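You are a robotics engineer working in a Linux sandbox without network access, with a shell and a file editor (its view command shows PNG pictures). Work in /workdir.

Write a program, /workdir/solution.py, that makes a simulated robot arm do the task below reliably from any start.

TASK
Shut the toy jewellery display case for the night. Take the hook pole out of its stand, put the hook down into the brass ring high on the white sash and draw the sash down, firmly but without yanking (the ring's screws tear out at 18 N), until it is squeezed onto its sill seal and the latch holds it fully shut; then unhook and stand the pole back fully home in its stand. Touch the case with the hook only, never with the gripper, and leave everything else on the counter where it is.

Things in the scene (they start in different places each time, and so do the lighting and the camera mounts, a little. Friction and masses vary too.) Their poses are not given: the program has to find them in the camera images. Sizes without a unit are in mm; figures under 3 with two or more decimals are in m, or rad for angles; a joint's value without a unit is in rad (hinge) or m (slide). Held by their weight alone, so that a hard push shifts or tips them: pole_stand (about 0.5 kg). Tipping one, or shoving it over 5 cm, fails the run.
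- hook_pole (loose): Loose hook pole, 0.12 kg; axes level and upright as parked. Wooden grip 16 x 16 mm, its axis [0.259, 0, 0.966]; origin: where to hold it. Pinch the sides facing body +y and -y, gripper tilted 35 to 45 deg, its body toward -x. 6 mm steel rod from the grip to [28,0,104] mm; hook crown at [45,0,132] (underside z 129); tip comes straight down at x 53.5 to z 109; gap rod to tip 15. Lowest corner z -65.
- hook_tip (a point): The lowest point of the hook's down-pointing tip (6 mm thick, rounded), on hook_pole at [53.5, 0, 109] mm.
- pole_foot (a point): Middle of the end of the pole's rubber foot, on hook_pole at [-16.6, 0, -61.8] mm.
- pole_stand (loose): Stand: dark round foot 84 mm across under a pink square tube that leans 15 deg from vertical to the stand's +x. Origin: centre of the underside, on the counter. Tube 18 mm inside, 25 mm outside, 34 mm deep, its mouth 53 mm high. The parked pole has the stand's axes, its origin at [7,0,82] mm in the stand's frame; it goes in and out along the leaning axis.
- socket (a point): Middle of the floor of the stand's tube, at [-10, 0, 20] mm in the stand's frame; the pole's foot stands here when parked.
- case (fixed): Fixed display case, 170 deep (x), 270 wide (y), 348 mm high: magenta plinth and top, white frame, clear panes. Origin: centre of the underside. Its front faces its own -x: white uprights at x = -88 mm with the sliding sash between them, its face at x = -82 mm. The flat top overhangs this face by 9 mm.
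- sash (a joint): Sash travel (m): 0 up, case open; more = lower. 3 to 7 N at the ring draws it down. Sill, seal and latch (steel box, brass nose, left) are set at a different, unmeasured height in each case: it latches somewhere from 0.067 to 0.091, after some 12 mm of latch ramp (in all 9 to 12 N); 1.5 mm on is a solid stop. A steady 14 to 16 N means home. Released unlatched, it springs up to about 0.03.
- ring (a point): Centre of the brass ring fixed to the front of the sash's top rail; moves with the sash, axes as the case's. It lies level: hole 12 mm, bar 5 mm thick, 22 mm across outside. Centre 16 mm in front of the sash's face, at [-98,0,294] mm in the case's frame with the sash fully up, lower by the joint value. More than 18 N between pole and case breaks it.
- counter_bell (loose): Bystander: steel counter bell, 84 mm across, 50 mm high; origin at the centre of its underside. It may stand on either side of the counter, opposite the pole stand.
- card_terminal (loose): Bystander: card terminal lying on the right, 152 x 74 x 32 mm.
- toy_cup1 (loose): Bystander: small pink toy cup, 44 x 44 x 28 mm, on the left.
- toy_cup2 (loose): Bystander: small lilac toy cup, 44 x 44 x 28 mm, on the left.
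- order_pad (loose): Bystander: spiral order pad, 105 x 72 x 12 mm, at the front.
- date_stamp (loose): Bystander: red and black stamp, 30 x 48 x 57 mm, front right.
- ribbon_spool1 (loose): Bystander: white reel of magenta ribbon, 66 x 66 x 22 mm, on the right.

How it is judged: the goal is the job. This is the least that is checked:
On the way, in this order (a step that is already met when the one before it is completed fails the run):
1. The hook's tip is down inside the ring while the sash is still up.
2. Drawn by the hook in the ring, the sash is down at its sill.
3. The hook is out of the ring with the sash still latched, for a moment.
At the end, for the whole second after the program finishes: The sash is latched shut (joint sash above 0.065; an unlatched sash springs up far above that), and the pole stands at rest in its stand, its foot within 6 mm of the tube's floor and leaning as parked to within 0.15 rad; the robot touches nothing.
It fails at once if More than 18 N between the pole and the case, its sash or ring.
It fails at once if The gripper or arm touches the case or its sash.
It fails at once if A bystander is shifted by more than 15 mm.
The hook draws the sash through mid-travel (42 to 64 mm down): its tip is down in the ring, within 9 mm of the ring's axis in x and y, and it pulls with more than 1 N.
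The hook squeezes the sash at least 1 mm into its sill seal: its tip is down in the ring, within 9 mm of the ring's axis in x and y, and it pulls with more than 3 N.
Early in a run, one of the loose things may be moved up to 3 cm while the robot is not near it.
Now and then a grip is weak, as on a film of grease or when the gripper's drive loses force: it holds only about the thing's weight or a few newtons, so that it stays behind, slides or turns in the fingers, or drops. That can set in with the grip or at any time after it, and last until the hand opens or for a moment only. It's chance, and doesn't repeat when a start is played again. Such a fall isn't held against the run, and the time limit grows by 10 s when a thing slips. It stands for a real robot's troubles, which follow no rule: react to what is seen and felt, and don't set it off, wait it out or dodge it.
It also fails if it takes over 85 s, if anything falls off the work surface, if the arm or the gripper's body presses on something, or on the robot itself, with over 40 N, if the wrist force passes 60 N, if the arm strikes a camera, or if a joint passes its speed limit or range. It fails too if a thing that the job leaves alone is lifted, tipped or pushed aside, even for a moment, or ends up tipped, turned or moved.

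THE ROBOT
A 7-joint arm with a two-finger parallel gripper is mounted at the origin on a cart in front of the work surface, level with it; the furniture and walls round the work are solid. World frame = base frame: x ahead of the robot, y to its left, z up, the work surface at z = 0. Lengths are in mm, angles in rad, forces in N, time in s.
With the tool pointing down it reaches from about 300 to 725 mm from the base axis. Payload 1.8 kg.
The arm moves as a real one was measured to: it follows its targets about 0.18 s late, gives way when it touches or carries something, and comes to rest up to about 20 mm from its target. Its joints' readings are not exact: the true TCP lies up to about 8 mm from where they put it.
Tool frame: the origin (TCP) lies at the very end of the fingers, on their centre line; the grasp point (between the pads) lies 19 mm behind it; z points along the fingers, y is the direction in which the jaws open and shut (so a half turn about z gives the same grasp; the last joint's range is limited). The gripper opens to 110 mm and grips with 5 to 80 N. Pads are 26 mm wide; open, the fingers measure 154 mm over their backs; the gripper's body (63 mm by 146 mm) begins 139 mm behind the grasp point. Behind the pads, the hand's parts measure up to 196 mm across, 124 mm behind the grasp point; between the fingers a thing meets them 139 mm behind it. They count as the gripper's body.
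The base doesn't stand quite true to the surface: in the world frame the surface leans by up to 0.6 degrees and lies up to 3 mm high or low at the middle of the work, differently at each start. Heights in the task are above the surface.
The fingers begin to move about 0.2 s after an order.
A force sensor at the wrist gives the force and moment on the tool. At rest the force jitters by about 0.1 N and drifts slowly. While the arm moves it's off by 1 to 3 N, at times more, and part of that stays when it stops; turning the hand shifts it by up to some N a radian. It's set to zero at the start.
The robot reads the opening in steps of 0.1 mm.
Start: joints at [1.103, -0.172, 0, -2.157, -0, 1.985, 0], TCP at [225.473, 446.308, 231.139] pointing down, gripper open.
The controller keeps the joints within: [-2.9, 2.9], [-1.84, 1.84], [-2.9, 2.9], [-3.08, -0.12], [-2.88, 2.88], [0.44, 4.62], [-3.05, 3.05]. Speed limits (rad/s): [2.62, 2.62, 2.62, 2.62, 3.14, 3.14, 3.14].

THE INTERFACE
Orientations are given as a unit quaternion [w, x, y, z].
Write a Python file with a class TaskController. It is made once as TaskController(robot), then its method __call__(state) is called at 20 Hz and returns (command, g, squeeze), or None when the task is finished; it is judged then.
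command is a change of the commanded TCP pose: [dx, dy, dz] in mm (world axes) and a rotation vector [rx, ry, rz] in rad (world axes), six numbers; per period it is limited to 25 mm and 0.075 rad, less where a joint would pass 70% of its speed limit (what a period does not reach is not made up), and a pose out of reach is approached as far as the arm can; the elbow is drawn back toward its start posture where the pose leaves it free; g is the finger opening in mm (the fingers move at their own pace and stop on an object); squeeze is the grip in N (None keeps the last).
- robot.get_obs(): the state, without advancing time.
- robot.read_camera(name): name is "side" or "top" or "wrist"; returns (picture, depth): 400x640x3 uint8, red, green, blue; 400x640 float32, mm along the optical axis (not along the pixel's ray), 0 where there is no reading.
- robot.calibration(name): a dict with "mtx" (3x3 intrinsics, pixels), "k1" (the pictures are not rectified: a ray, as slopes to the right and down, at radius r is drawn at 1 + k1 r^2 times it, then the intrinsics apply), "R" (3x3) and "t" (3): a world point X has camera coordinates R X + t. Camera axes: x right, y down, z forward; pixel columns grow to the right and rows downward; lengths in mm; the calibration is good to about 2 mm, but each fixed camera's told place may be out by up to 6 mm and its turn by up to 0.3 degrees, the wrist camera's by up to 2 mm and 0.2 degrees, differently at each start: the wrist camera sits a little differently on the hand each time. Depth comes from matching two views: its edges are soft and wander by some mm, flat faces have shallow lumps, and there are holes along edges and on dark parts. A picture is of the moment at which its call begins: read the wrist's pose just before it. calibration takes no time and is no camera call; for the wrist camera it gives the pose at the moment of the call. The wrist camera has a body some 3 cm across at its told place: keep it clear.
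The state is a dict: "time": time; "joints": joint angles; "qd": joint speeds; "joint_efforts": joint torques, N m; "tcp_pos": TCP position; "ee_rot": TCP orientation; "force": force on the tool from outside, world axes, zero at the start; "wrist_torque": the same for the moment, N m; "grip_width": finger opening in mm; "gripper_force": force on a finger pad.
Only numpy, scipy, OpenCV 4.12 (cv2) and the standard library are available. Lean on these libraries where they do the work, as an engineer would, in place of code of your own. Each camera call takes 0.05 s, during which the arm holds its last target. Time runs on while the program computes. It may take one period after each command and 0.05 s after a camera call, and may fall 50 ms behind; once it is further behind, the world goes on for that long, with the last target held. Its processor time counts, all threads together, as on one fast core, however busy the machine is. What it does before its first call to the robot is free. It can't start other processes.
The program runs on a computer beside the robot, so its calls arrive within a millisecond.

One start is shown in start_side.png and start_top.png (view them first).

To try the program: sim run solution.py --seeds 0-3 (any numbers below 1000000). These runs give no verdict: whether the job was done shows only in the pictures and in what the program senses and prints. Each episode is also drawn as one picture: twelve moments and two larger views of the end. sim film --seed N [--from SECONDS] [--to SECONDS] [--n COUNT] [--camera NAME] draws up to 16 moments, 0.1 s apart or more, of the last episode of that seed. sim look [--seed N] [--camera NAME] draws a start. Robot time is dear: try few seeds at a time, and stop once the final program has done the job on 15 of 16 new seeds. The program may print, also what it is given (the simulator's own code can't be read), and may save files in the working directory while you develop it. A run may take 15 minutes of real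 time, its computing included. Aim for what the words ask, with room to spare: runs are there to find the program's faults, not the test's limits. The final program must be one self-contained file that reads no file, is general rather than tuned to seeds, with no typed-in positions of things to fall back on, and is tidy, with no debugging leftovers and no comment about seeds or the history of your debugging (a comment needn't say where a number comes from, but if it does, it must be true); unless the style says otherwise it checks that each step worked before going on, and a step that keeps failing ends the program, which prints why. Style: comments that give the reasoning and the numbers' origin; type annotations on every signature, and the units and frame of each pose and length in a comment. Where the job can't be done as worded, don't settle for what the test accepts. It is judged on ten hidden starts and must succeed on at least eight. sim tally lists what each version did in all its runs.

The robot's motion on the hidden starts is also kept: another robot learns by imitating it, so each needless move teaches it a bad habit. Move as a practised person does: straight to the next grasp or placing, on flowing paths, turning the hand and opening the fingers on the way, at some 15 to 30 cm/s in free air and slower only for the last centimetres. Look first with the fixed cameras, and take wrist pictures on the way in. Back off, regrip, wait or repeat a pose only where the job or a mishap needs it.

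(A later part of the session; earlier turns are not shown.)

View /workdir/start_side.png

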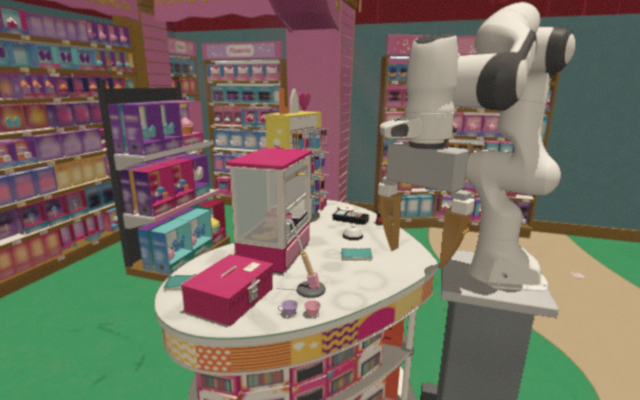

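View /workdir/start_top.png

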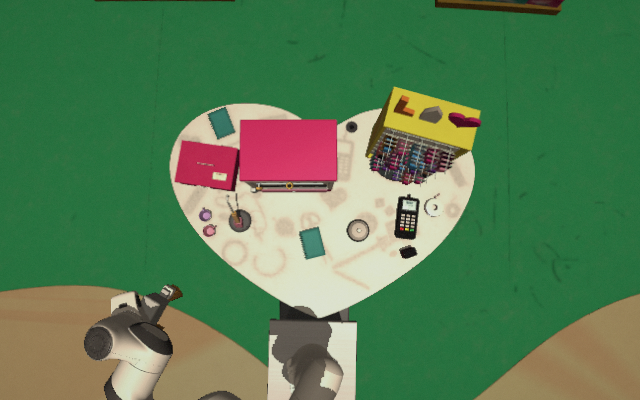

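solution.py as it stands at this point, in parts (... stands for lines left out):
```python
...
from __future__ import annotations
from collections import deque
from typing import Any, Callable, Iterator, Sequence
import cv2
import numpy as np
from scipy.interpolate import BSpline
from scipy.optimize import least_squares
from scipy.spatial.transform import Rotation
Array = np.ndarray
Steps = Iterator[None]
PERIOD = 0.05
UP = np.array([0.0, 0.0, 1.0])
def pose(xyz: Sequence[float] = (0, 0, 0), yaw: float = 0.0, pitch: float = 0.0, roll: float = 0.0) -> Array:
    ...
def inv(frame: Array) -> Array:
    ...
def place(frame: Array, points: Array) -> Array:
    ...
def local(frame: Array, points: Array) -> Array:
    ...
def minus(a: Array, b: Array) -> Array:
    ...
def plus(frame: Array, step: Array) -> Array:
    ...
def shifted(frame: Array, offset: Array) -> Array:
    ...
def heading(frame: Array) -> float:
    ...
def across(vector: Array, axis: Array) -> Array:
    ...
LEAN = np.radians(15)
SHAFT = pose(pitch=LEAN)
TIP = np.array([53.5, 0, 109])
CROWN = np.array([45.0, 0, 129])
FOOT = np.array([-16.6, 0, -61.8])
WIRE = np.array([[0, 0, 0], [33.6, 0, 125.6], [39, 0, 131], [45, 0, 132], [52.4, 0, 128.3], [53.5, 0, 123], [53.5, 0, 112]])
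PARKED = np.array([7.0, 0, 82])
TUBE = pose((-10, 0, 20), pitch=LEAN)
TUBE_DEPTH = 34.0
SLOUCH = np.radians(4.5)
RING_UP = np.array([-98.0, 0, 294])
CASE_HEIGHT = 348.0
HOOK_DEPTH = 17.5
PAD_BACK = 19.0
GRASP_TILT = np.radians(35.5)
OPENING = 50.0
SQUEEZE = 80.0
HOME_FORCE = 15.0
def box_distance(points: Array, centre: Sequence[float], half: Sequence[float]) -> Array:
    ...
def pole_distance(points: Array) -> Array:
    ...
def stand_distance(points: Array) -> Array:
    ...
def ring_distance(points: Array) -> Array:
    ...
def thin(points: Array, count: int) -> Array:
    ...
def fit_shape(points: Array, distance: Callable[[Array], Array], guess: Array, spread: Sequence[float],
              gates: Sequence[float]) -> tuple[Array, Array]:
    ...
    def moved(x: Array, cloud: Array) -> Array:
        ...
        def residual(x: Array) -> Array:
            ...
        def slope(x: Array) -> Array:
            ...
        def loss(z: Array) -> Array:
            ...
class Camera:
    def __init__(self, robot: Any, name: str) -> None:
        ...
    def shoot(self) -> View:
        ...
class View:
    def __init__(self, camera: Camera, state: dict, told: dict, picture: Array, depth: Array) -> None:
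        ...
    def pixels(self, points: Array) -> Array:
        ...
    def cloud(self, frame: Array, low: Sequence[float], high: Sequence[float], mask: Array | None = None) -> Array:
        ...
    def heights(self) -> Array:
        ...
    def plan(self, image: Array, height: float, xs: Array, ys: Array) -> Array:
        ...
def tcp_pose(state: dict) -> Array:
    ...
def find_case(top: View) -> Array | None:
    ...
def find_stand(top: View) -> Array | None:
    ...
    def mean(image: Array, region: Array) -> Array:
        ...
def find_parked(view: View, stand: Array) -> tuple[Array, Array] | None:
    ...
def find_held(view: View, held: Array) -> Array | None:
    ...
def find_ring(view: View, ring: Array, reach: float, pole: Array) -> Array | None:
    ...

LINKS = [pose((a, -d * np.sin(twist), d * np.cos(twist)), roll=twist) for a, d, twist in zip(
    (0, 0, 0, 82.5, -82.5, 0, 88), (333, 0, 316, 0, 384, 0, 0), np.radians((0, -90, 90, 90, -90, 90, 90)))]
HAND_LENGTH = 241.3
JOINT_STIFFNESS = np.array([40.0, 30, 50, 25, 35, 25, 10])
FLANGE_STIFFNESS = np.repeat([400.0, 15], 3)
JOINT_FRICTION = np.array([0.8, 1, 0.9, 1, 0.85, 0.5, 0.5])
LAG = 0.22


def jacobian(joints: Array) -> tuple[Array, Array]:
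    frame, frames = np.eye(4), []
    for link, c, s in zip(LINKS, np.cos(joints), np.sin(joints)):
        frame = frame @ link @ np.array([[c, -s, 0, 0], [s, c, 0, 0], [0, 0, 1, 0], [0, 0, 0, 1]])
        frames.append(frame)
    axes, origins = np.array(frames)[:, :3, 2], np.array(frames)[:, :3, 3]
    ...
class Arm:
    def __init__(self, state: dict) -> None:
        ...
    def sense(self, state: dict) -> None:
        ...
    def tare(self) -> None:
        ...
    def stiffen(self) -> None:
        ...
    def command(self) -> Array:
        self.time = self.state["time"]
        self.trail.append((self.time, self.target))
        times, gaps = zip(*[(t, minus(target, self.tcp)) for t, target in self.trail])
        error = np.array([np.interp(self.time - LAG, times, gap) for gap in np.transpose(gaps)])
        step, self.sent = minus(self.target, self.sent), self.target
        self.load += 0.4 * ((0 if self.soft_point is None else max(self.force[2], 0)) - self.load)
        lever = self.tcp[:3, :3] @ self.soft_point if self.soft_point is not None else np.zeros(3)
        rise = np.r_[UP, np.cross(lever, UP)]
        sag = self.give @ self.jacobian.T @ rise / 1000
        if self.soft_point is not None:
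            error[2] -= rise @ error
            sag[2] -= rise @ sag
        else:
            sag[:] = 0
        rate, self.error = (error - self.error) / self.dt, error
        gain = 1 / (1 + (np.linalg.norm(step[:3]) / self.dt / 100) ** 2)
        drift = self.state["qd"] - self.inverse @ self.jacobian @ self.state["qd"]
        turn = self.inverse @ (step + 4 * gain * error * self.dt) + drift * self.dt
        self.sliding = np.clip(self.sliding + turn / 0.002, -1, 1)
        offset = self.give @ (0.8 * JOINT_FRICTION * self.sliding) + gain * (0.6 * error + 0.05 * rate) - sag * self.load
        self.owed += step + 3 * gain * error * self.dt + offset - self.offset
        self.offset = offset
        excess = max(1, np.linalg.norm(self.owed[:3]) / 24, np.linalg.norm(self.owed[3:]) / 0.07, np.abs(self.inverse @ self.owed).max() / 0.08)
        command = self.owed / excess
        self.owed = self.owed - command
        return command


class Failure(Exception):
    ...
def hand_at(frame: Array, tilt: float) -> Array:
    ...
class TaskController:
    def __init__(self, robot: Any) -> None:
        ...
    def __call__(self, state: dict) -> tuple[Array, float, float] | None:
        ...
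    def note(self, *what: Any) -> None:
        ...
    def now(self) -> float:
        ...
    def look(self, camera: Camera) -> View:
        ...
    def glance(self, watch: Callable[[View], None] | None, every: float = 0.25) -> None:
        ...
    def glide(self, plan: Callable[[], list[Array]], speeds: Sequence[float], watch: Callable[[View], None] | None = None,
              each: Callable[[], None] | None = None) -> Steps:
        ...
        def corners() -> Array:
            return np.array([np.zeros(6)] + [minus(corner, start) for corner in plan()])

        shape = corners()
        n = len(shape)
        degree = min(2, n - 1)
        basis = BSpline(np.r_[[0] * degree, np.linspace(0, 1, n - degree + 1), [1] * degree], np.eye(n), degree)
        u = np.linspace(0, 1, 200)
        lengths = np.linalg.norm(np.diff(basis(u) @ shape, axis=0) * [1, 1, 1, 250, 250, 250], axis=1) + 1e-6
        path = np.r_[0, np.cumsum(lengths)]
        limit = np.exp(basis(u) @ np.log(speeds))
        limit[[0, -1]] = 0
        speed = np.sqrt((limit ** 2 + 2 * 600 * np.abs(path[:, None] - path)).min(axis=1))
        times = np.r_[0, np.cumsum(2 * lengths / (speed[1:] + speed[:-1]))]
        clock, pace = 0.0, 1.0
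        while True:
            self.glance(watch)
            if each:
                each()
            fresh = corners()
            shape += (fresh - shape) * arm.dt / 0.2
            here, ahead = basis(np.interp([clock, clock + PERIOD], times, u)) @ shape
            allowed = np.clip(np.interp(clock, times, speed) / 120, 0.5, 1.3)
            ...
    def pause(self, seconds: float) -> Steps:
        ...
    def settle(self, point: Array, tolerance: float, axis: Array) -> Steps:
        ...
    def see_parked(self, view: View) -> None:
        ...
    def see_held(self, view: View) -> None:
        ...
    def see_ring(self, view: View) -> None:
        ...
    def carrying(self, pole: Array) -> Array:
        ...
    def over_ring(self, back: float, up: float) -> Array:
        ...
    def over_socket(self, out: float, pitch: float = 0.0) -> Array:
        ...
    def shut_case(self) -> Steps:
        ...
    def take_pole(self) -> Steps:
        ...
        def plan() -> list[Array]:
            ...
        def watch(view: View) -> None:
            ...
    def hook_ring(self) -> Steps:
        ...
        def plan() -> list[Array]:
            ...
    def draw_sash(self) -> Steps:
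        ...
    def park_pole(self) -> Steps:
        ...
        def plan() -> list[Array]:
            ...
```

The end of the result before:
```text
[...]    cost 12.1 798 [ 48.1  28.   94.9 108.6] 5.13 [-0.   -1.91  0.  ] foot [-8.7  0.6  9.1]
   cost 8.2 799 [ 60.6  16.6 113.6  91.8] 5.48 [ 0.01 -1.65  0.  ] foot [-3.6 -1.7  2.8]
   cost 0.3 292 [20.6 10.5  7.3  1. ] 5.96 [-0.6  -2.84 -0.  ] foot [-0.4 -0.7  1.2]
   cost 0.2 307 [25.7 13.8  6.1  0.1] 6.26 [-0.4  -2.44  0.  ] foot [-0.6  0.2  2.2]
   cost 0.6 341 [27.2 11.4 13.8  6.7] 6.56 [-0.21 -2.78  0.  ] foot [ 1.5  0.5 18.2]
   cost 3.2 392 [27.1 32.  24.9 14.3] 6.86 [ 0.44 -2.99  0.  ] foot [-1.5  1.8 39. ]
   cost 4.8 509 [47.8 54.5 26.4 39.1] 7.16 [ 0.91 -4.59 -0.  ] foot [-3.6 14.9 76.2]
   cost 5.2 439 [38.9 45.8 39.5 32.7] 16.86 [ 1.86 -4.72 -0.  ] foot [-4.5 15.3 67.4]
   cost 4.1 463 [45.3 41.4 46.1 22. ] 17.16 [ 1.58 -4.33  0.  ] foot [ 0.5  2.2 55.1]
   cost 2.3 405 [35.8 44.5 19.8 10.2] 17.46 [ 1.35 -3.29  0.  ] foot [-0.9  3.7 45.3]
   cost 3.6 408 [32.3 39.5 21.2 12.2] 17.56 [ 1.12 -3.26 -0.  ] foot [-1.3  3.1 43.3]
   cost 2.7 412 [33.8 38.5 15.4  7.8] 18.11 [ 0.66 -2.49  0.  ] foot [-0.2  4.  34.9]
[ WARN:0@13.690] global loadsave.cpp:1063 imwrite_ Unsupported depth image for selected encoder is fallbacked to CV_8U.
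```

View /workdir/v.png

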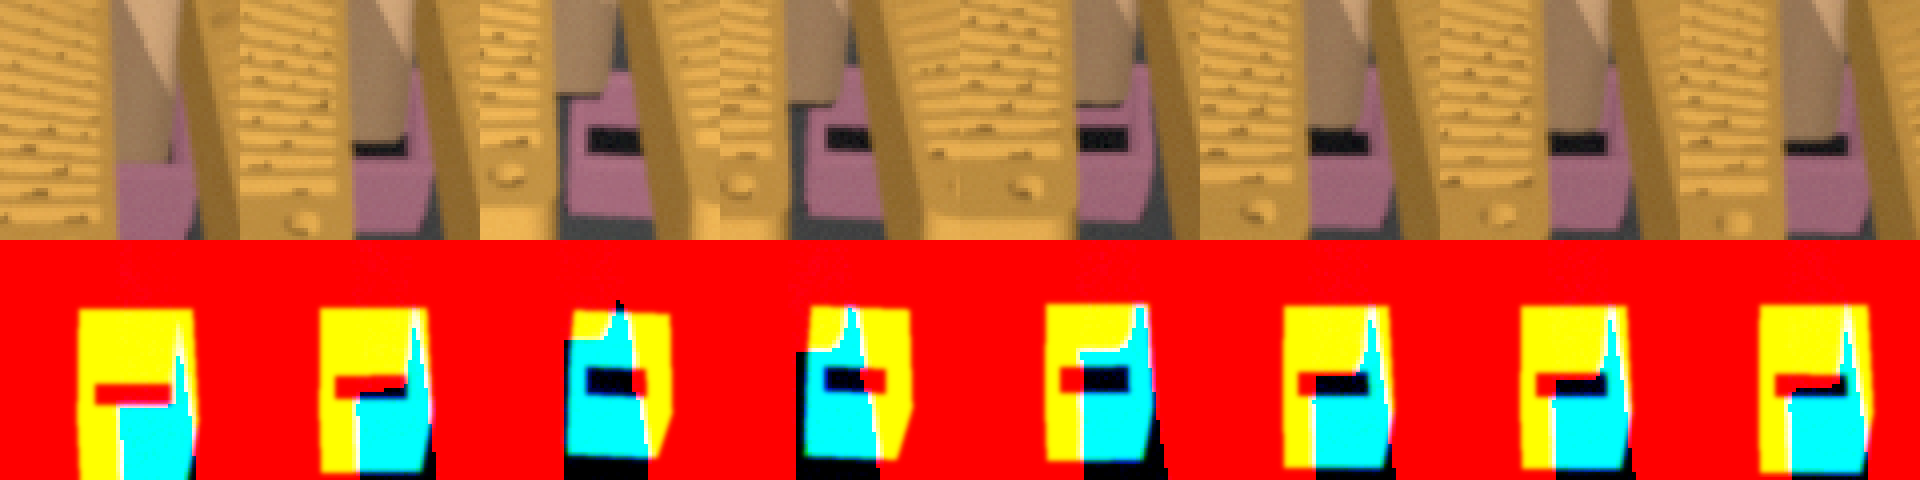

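```bash
cd /workdir; python3 - <<'E'
s=open('solution.py').read()
for a,b in [("(step + 4 * gain","(step + G['ke'] * gain"),("turn / 0.002","turn / G['w']"),("(0.8 * JOINT_F","(G['ff'] * JOINT_F"),("(0.6 * error + 0.05 * rate)","(G['kp'] * error + G['kd'] * rate)"),("step + 3 * gain","step + G['ki'] * gain"),("self.time - LAG","self.time - G['lag']"),("self.dt / 100) ** 2","self.dt / G['vs']) ** 2"),("self.load += 0.4","self.load += G['lf']"),("- sag * self.load","- G['sg'] * sag * self.load"),("/ 120, 0.5, 1.3","/ 120, G['qv'], 1.3"),("+ drift * self.dt","+ G['dr'] * drift * self.dt + G['mq'] * self.state['qd'] * self.dt")]:
    assert a in s,a; s=s.replace(a,b)
s=s.replace("LAG = 0.22\n","LAG = 0.22\nG=dict(ke=4,w=.002,ff=.8,kp=.6,kd=.05,ki=3,lag=.22,vs=100,lf=.4,sg=1,qv=.5,dr=1,mq=0,vi=20,vu=70)\n")
open('tune_sol.py','w').write(s)
E
cat > harness.py <<'E'
import numpy as np,kin,armsim,sys,plot
import tune_sol as S
from tune_sol import pose,place,local,inv
r=np.radians
class Rob:
    def __init__(s,a,rng): s.a=a;s.rng=rng
    def get_obs(s):
        o=s.a.obs();o['force']=o['force']+s.rng.normal(0,.25,3);o['gripper_force']=80;o['qd']=o['qd']+s.rng.normal(0,.0005,7);return o
class C(S.TaskController):
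    def __init__(s,rob,st,ring):
        s.robot=rob;s.arm=S.Arm(rob.get_obs());s.looked=-9;s.wrist=None;s.stand=pose((*st[:2],0),r(st[2]));s.case=pose();s.ring=pose((*ring,280));s.pole=s.stand@pose((10,0,82),pitch=S.SLOUCH);s.ph=0;s.job=s.go()
    def look(s,c): s.robot.a.step();s.arm.sense(s.robot.get_obs());s.looked=s.now
    def see_parked(s,v):pass
    see_held=see_ring=see_parked
    def go(s):
        yield from s.take_pole();s.ph=1
        yield from s.hook_ring();s.ph=2
        a=s.robot.a;arm=s.arm;cr=place(s.held,S.CROWN);c0=place(s.over_ring(0,0),cr)-[0,0,17.5];s.c0=c0
        def ext(p,R):
            l=R@cr;x=p+l-c0;d=-x[2];F=np.zeros(3)
            if d>0:
                F[2]=np.interp(d,[0,1,50,51.5,60,61,62,63.5,70],[0,3,5.5,9,10.5,6.5,7,13,60]);F[:2]=-x[:2]*min(1,d)*F[2]*.1
            return F,np.cross(l/1e3,F)
        a.ext=ext
        g=s.draw_sash()
        for _ in g:
            if s.ph==2 and s.arm.force[2]>14 and 0: s.ph=3
            yield
        s.ph=4
        out=[s.over_ring(0,-64),s.over_ring(0,-48),s.over_ring(35,-14)]
        yield from s.glide(lambda:out+[s.over_socket(80,S.SLOUCH/2),s.over_socket(62,S.SLOUCH/2),s.over_socket(48,S.SLOUCH/2),s.over_socket(34,S.SLOUCH/2),s.over_socket(10,S.SLOUCH/2)],(50,60,100,200,160,60,S.G['vi'],S.G['vi'],S.G['vi']),s.see_ring)
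def episode(st,ring,seed=0,show=False):
    rng=np.random.default_rng(seed);a=armsim.Arm(f=armsim.PAR['f']*rng.uniform(.8,1.2,7));rob=Rob(a,rng);c=C(rob,st,ring);L=[]
    while 1:
        o=c(rob.get_obs())
        if o is None:break
        a.step(o[0]);T=S.tcp_pose(a.obs());h=getattr(c,'held',np.eye(4))
        L.append(np.r_[a.t,c.ph,local(c.stand@S.TUBE,place(T@h,S.FOOT)),place(T@h,S.TIP)-c.ring[:3,3],a.F,c.arm.error[:3],a.q])
    L=np.array(L);ph=L[:,1];ft=L[:,2:5];near=abs(ft[:,:2]).max(1)<20;lat=abs(ft[:,:2]).max(1);tip=np.linalg.norm(L[:,5:7],axis=1);F=np.linalg.norm(L[:,8:11],axis=1)
    m=(ph==4)&near&(ft[:,2]<38)&(ft[:,2]>30);m2=(ph==4)&near&(ft[:,2]<30)
    if show:plot.panels(L[:,0],[('foot',ft[:,:2].clip(-5,5)),('out',ft[:,2].clip(0,80)),('tip',L[:,5:7].clip(-8,8)),('F',L[:,8:11]),('err',L[:,11:14]),('q',L[:,14:])])
    return [lat[m].mean(),lat[m].max(),lat[m2].max(),lat[(ph==1)&(ft[:,2]<36)&(ft[:,2]>5)].max(),tip[(ph==2)&(L[:,7]>-8)].max(),F.max(),np.linalg.norm(L[:,8:10],axis=1).max(),tip[(ph==4)&(L[:,7]<-60)].max(),L[-1,0],L[:,17].min()]
SC=[([512,-156,-11],[635,40]),([503,248,11],[635,35]),([490,-170,8],[640,80]),([525,260,-5],[635,30]),([490,270,18],[630,60]),([525,-160,-2],[635,100]),([500,-130,-18],[625,0]),([485,280,2],[645,90])]
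G0=dict(S.G)
def ev(kw):
    S.G.update(G0);S.G.update(kw);o=[]
    for i,s in enumerate(SC):
        try:o.append(episode(*s,seed=i))
        except Exception as e: print(kw,i,repr(e))
    return kw,np.array(o)
if __name__=='__main__':
    from multiprocessing import Pool
    np.set_printoptions(suppress=True,linewidth=200);print('mouth mean,max, intube, extract, ringentry, Fmax, Flat, unhook, T, q4')
    for kw,R in Pool(4).map(ev,eval(sys.argv[1]),1): print(R.mean(0).round(2),R.max(0).round(1)[:8],kw)
E
time OMP_NUM_THREADS=1 python3 harness.py "[{},dict(ke=2),dict(ke=1),dict(ke=8),dict(w=.005),dict(w=.001),dict(ff=.65),dict(ff=.95),dict(kp=.3),dict(ki=2),dict(ki=4.5,kp=.8),dict(kd=0),dict(kd=.09),dict(vi=12),dict(qv=.25),dict(mq=.5),dict(vs=250),dict(lf=.8),dict(sg=.6),dict(sg=1.3)]"; OMP_NUM_THREADS=1 python3 -c "
from harness import *
episode(*SC[0],show=True)"
```

View /workdir/v.png

```text
mouth mean,max, intube, extract, ringentry, Fmax, Flat, unhook, T, q4
{'ke': 1} 0 ValueError('zero-size array to reduction operation maximum which has no identity')
{'ke': 1} 1 ValueError('zero-size array to reduction operation maximum which has no identity')
{'ke': 1} 2 ValueError('zero-size array to reduction operation maximum which has no identity')
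{'ke': 1} 3 ValueError('zero-size array to reduction operation maximum which has no identity')
{'ke': 1} 4 ValueError('zero-size array to reduction operation maximum which has no identity')
{'ke': 1} 5 ValueError('zero-size array to reduction operation maximum which has no identity')
{'ke': 1} 6 ValueError('zero-size array to reduction operation maximum which has no identity')
{'ke': 1} 7 ValueError('zero-size array to reduction operation maximum which has no identity')
{'w': 0.005} 0 ValueError('zero-size array to reduction operation maximum which has no identity')
{'w': 0.005} 1 ValueError('zero-size array to reduction operation maximum which has no identity')
{'w': 0.005} 2 ValueError('zero-size array to reduction operation maximum which has no identity')
{'w': 0.005} 3 ValueError('zero-size array to reduction operation maximum which has no identity')
{'w': 0.005} 4 ValueError('zero-size array to reduction operation maximum which has no identity')
{'w': 0.005} 5 ValueError('zero-size array to reduction operation maximum which has no identity')
{'w': 0.005} 6 ValueError('zero-size array to reduction operation maximum which has no identity')
{'w': 0.005} 7 ValueError('zero-size array to reduction operation maximum which has no identity')
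{'kp': 0.3} 0 ValueError('zero-size array to reduction operation maximum which has no identity')
{'kp': 0.3} 1 ValueError('zero-size array to reduction operation maximum which has no identity')
{'kp': 0.3} 2 ValueError('zero-size array to reduction operation maximum which has no identity')
{'kp': 0.3} 3 ValueError('zero-size array to reduction operation maximum which has no identity')
{'kp': 0.3} 4 ValueError('zero-size array to reduction operation maximum which has no identity')
{'kp': 0.3} 5 ValueError('zero-size array to reduction operation maximum which has no identity')
{'kp': 0.3} 6 ValueError('zero-size array to reduction operation maximum which has no identity')
{'kp': 0.3} 7 ValueError('zero-size array to reduction operation maximum which has no identity')
{'kd': 0.09} 0 ValueError('zero-size array to reduction operation maximum which has no identity')
{'kd': 0.09} 1 ValueError('zero-size array to reduction operation maximum which has no identity')
{'kd': 0.09} 2 ValueError('zero-size array to reduction operation maximum which has no identity')
{'kd': 0.09} 3 ValueError('zero-size array to reduction operation maximum which has no identity')
{'kd': 0.09} 4 ValueError('zero-size array to reduction operation maximum which has no identity')
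{'kd': 0.09} 5 ValueError('zero-size array to reduction operation maximum which has no identity')
{'kd': 0.09} 6 ValueError('zero-size array to reduction operation maximum which has no identity')
{'kd': 0.09} 7 ValueError('zero-size array to reduction operation maximum which has no identity')
{'vs': 250} 0 ValueError('zero-size array to reduction operation maximum which has no identity')
{'vs': 250} 1 ValueError('zero-size array to reduction operation maximum which has no identity')
{'vs': 250} 2 ValueError('zero-size array to reduction operation maximum which has no identity')
{'vs': 250} 3 ValueError('zero-size array to reduction operation maximum which has no identity')
{'vs': 250} 4 ValueError('zero-size array to reduction operation maximum which has no identity')
{'vs': 250} 5 ValueError('zero-size array to reduction operation maximum which has no identity')
{'vs': 250} 7 ValueError('zero-size array to reduction operation maximum which has no identity')
/workdir/harness.py:42: RuntimeWarning: Mean of empty slice.
  return [lat[m].mean(),lat[m].max(),lat[m2].max(),lat[(ph==1)&(ft[:,2]<36)&(ft[:,2]>5)].max(),tip[(ph==2)&(L[:,7]>-8)].max(),F.max(),np.linalg.norm(L[:,8:10],axis=1).max(),tip[(ph==4)&(L[:,7]<-60)].max(),L[-1,0],L[:,17].min()]
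numpy/_core/_methods.py:144: RuntimeWarning: invalid value encountered in scalar divide
  ret = ret.dtype.type(ret / rcount)
/workdir/harness.py:42: RuntimeWarning: Mean of empty slice.
  return [lat[m].mean(),lat[m].max(),lat[m2].max(),lat[(ph==1)&(ft[:,2]<36)&(ft[:,2]>5)].max(),tip[(ph==2)&(L[:,7]>-8)].max(),F.max(),np.linalg.norm(L[:,8:10],axis=1).max(),tip[(ph==4)&(L[:,7]<-60)].max(),L[-1,0],L[:,17].min()]
numpy/_core/_methods.py:144: RuntimeWarning: invalid value encountered in scalar divide
  ret = ret.dtype.type(ret / rcount)
/workdir/harness.py:42: RuntimeWarning: Mean of empty slice.
  return [lat[m].mean(),lat[m].max(),lat[m2].max(),lat[(ph==1)&(ft[:,2]<36)&(ft[:,2]>5)].max(),tip[(ph==2)&(L[:,7]>-8)].max(),F.max(),np.linalg.norm(L[:,8:10],axis=1).max(),tip[(ph==4)&(L[:,7]<-60)].max(),L[-1,0],L[:,17].min()]
numpy/_core/_methods.py:144: RuntimeWarning: invalid value encountered in scalar divide
  ret = ret.dtype.type(ret / rcount)
/workdir/harness.py:42: RuntimeWarning: Mean of empty slice.
  return [lat[m].mean(),lat[m].max(),lat[m2].max(),lat[(ph==1)&(ft[:,2]<36)&(ft[:,2]>5)].max(),tip[(ph==2)&(L[:,7]>-8)].max(),F.max(),np.linalg.norm(L[:,8:10],axis=1).max(),tip[(ph==4)&(L[:,7]<-60)].max(),L[-1,0],L[:,17].min()]
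numpy/_core/_methods.py:144: RuntimeWarning: invalid value encountered in scalar divide
  ret = ret.dtype.type(ret / rcount)
/workdir/harness.py:54: RuntimeWarning: Mean of empty slice.
  for kw,R in Pool(4).map(ev,eval(sys.argv[1]),1): print(R.mean(0).round(2),R.max(0).round(1)[:8],kw)
numpy/_core/_methods.py:144: RuntimeWarning: invalid value encountered in scalar divide
  ret = ret.dtype.type(ret / rcount)
Traceback (most recent call last):
  File "/workdir/harness.py", line 54, in <module>
    for kw,R in Pool(4).map(ev,eval(sys.argv[1]),1): print(R.mean(0).round(2),R.max(0).round(1)[:8],kw)
                                                                              ~~~~~^^^
ValueError: zero-size array to reduction operation maximum which has no identity

real	2m21.222s
user	7m38.614s
sys	0m2.614s
/workdir/harness.py:42: RuntimeWarning: Mean of empty slice.
  return [lat[m].mean(),lat[m].max(),lat[m2].max(),lat[(ph==1)&(ft[:,2]<36)&(ft[:,2]>5)].max(),tip[(ph==2)&(L[:,7]>-8)].max(),F.max(),np.linalg.norm(L[:,8:10],axis=1).max(),tip[(ph==4)&(L[:,7]<-60)].max(),L[-1,0],L[:,17].min()]
numpy/_core/_methods.py:144: RuntimeWarning: invalid value encountered in scalar divide
  ret = ret.dtype.type(ret / rcount)
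Traceback (most recent call last):
  File "<string>", line 3, in <module>
    episode(*SC[0],show=True)
    ~~~~~~~^^^^^^^^^^^^^^^^^^
  File "/workdir/harness.py", line 42, in episode
    return [lat[m].mean(),lat[m].max(),lat[m2].max(),lat[(ph==1)&(ft[:,2]<36)&(ft[:,2]>5)].max(),tip[(ph==2)&(L[:,7]>-8)].max(),F.max(),np.linalg.norm(L[:,8:10],axis=1).max(),tip[(ph==4)&(L[:,7]<-60)].max(),L[-1,0],L[:,17].min()]
                          ~~~~~~~~~~^^
ValueError: zero-size array to reduction operation maximum which has no identity
```

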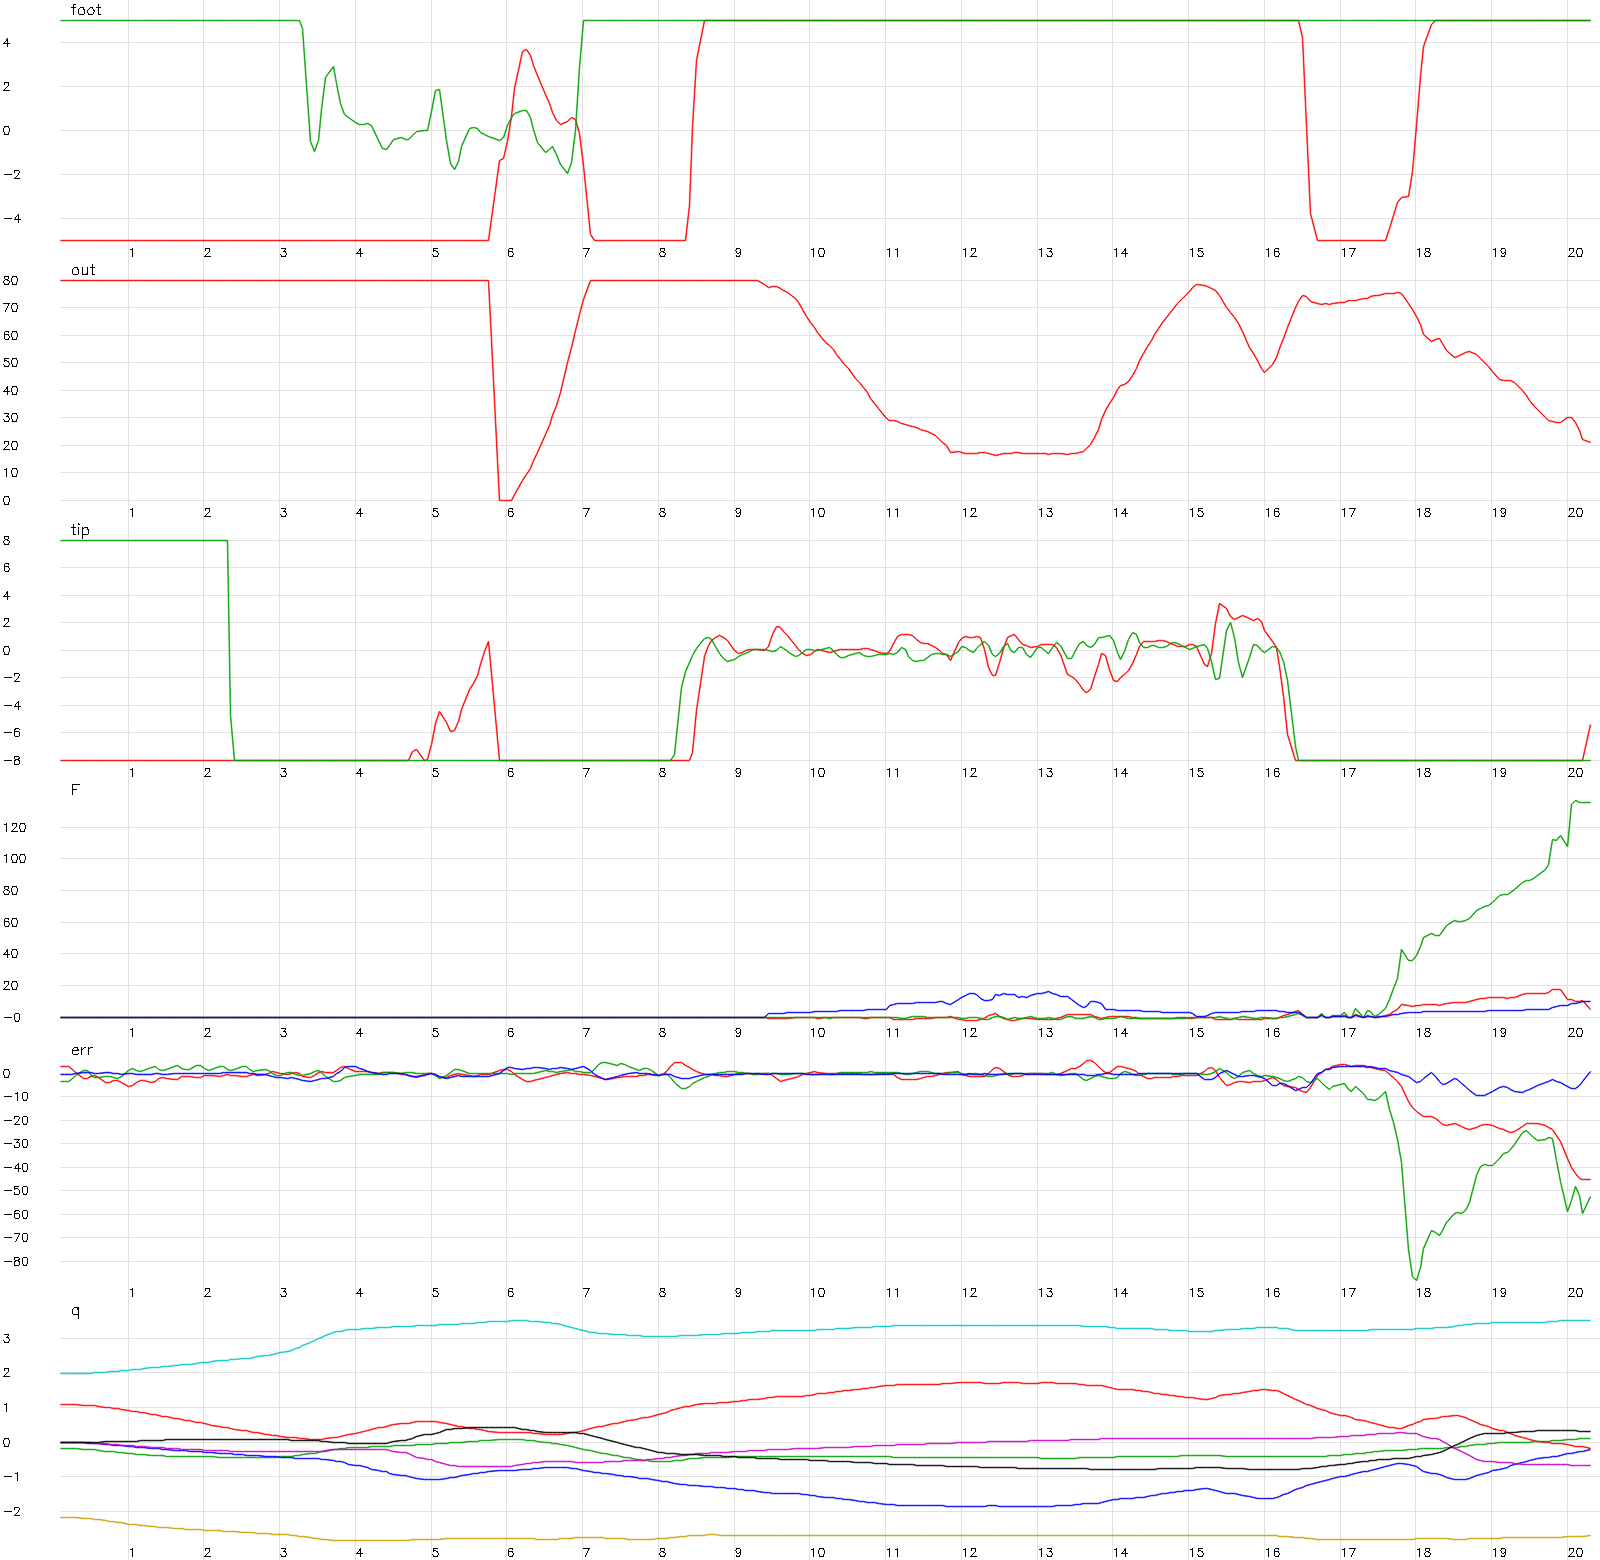

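```bash
cd /workdir; python3 - <<'E'
s=open('harness.py').read()
s=s.replace("            if d>0:\n","            if d>61.5:s.lat=1\n            if s.lat and d<50:a.ext=None\n            if d>0:\n").replace(";F[:2]=-x",";F[2]=np.interp(d,[60,63.5,70],[0,13,60]) if s.lat else F[2];F[:2]=-x").replace("s.c0=c0","s.lat=0")
s=s.replace("def ev(kw):","def ev(kw):\n    import warnings;warnings.simplefilter('ignore')")
open('harness.py','w').write(s)
E
OMP_NUM_THREADS=1 python3 -c "
from harness import *
print(episode(*SC[0],show=True))" && time OMP_NUM_THREADS=1 python3 harness.py "[{},dict(ke=2),dict(ke=1),dict(ke=8),dict(w=.005),dict(w=.001),dict(ff=.65),dict(ff=.95),dict(kp=.3),dict(ki=2),dict(ki=4.5,kp=.8),dict(kd=0),dict(kd=.09),dict(vi=12),dict(qv=.25),dict(mq=.5),dict(vs=250),dict(lf=.8),dict(sg=.6),dict(sg=1.3)]"
```

View /workdir/v.png

```text
[np.float64(0.38507079588553633), np.float64(0.8106101485458375), np.float64(2.8126334954839676), np.float64(3.668160473858251), np.float64(1.1363731976080342), np.float64(16.86784581182855), np.float64(2.4657027586936686), np.float64(218.4098241654299), np.float64(19.800000000000146), np.float64(-2.827620473111375)]
mouth mean,max, intube, extract, ringentry, Fmax, Flat, unhook, T, q4
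[  0.35   0.65   1.07   2.59   1.7   15.49   2.18 227.54  17.59  -2.76] [  0.4   0.9   2.8   4.6   2.8  16.9   2.9 266. ] {}
[  0.41   0.72   1.09   2.44   1.61  15.28   2.28 227.55  17.63  -2.76] [  0.5   1.    3.4   4.7   2.8  16.2   3.5 265.9] {'ke': 2}
[  0.35   0.62   1.01   2.5    1.69  15.19   2.44 227.45  17.72  -2.76] [  0.5   1.1   3.    4.7   2.8  16.9   4.1 265.9] {'ke': 1}
[  0.37   0.67   0.98   2.52   1.6   15.76   2.04 227.56  17.53  -2.76] [  0.6   1.1   2.8   4.2   2.7  16.8   2.8 266.1] {'ke': 8}
[  0.46   0.73   1.27   2.77   1.73  15.03   2.14 227.65  17.51  -2.76] [  0.9   1.2   3.6   4.8   2.9  16.2   3.1 265.7] {'w': 0.005}
[  0.39   0.82   1.05   2.66   1.64  15.62   2.12 227.5   17.51  -2.76] [  0.8   2.6   2.9   4.5   2.7  16.9   2.5 265.8] {'w': 0.001}
[  0.45   0.71   1.13   3.36   1.85  15.15   2.02 227.53  17.56  -2.76] [  0.8   1.    3.6   6.1   3.   16.1   2.8 265.8] {'ff': 0.65}
[  0.32   0.65   1.     1.93   1.5   15.52   2.76 227.53  17.61  -2.76] [  0.5   1.2   2.5   2.8   2.5  16.8   4.6 265.8] {'ff': 0.95}
[  0.37   0.73   1.16   2.65   1.97  15.27   2.14 227.51  17.75  -2.76] [  0.6   1.1   3.4   5.3   2.9  17.1   3.1 266. ] {'kp': 0.3}
[  0.46   0.82   1.05   2.56   1.36  15.73   1.97 227.44  17.48  -2.75] [  0.8   1.3   3.3   4.6   2.2  16.9   2.6 266. ] {'ki': 2}
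[  0.44   0.81   1.13   2.45   1.77  15.39   2.29 227.72  18.    -2.76] [  0.6   1.4   3.    3.7   2.7  16.6   3.2 266. ] {'ki': 4.5, 'kp': 0.8}
[  0.43   0.7    1.12   2.91   2.02  15.56   2.15 227.59  17.92  -2.76] [  0.7   1.4   3.5   5.1   3.3  16.4   2.8 265.6] {'kd': 0}
[  0.42   0.85   1.07   2.4    1.34  15.38   2.23 227.64  17.61  -2.76] [  0.8   1.6   2.1   4.3   2.2  16.2   3.1 266.2] {'kd': 0.09}
[  0.24   0.52   0.82   2.59   1.7   15.49   2.18 227.5   19.04  -2.76] [  1.    2.2   3.    4.6   2.8  16.9   2.9 265.6] {'vi': 12}
[  0.51   1.01   1.03   2.61   1.58  15.3    2.15 227.68  17.84  -2.76] [  1.2   2.6   2.7   4.6   2.8  16.9   2.9 265.9] {'qv': 0.25}
[  0.34   0.65   1.12   2.41   1.76  15.37   2.23 227.57  17.58  -2.76] [  0.5   1.    3.2   3.5   2.9  16.2   3.  265.7] {'mq': 0.5}
[  0.34   0.62   1.01   2.41   1.6   15.36   2.24 227.51  17.46  -2.76] [  0.6   1.1   3.2   3.5   2.8  16.4   2.9 265.9] {'vs': 250}
[  0.35   0.71   1.01   2.59   1.7   15.42   1.95 227.51  17.53  -2.76] [  0.5   1.1   3.3   4.6   2.8  16.8   2.7 265.9] {'lf': 0.8}
[  0.31   0.62   1.11   2.59   1.71  15.68   2.   227.6   17.24  -2.76] [  0.4   1.    3.5   4.6   2.8  16.2   2.3 265.8] {'sg': 0.6}
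[  0.4    0.7    1.11   2.59   1.69  15.1    2.43 227.54  17.61  -2.76] [  0.7   1.    3.1   4.6   2.8  16.8   3.6 265.9] {'sg': 1.3}

real	1m42.238s
user	6m27.592s
sys	0m0.204s
```

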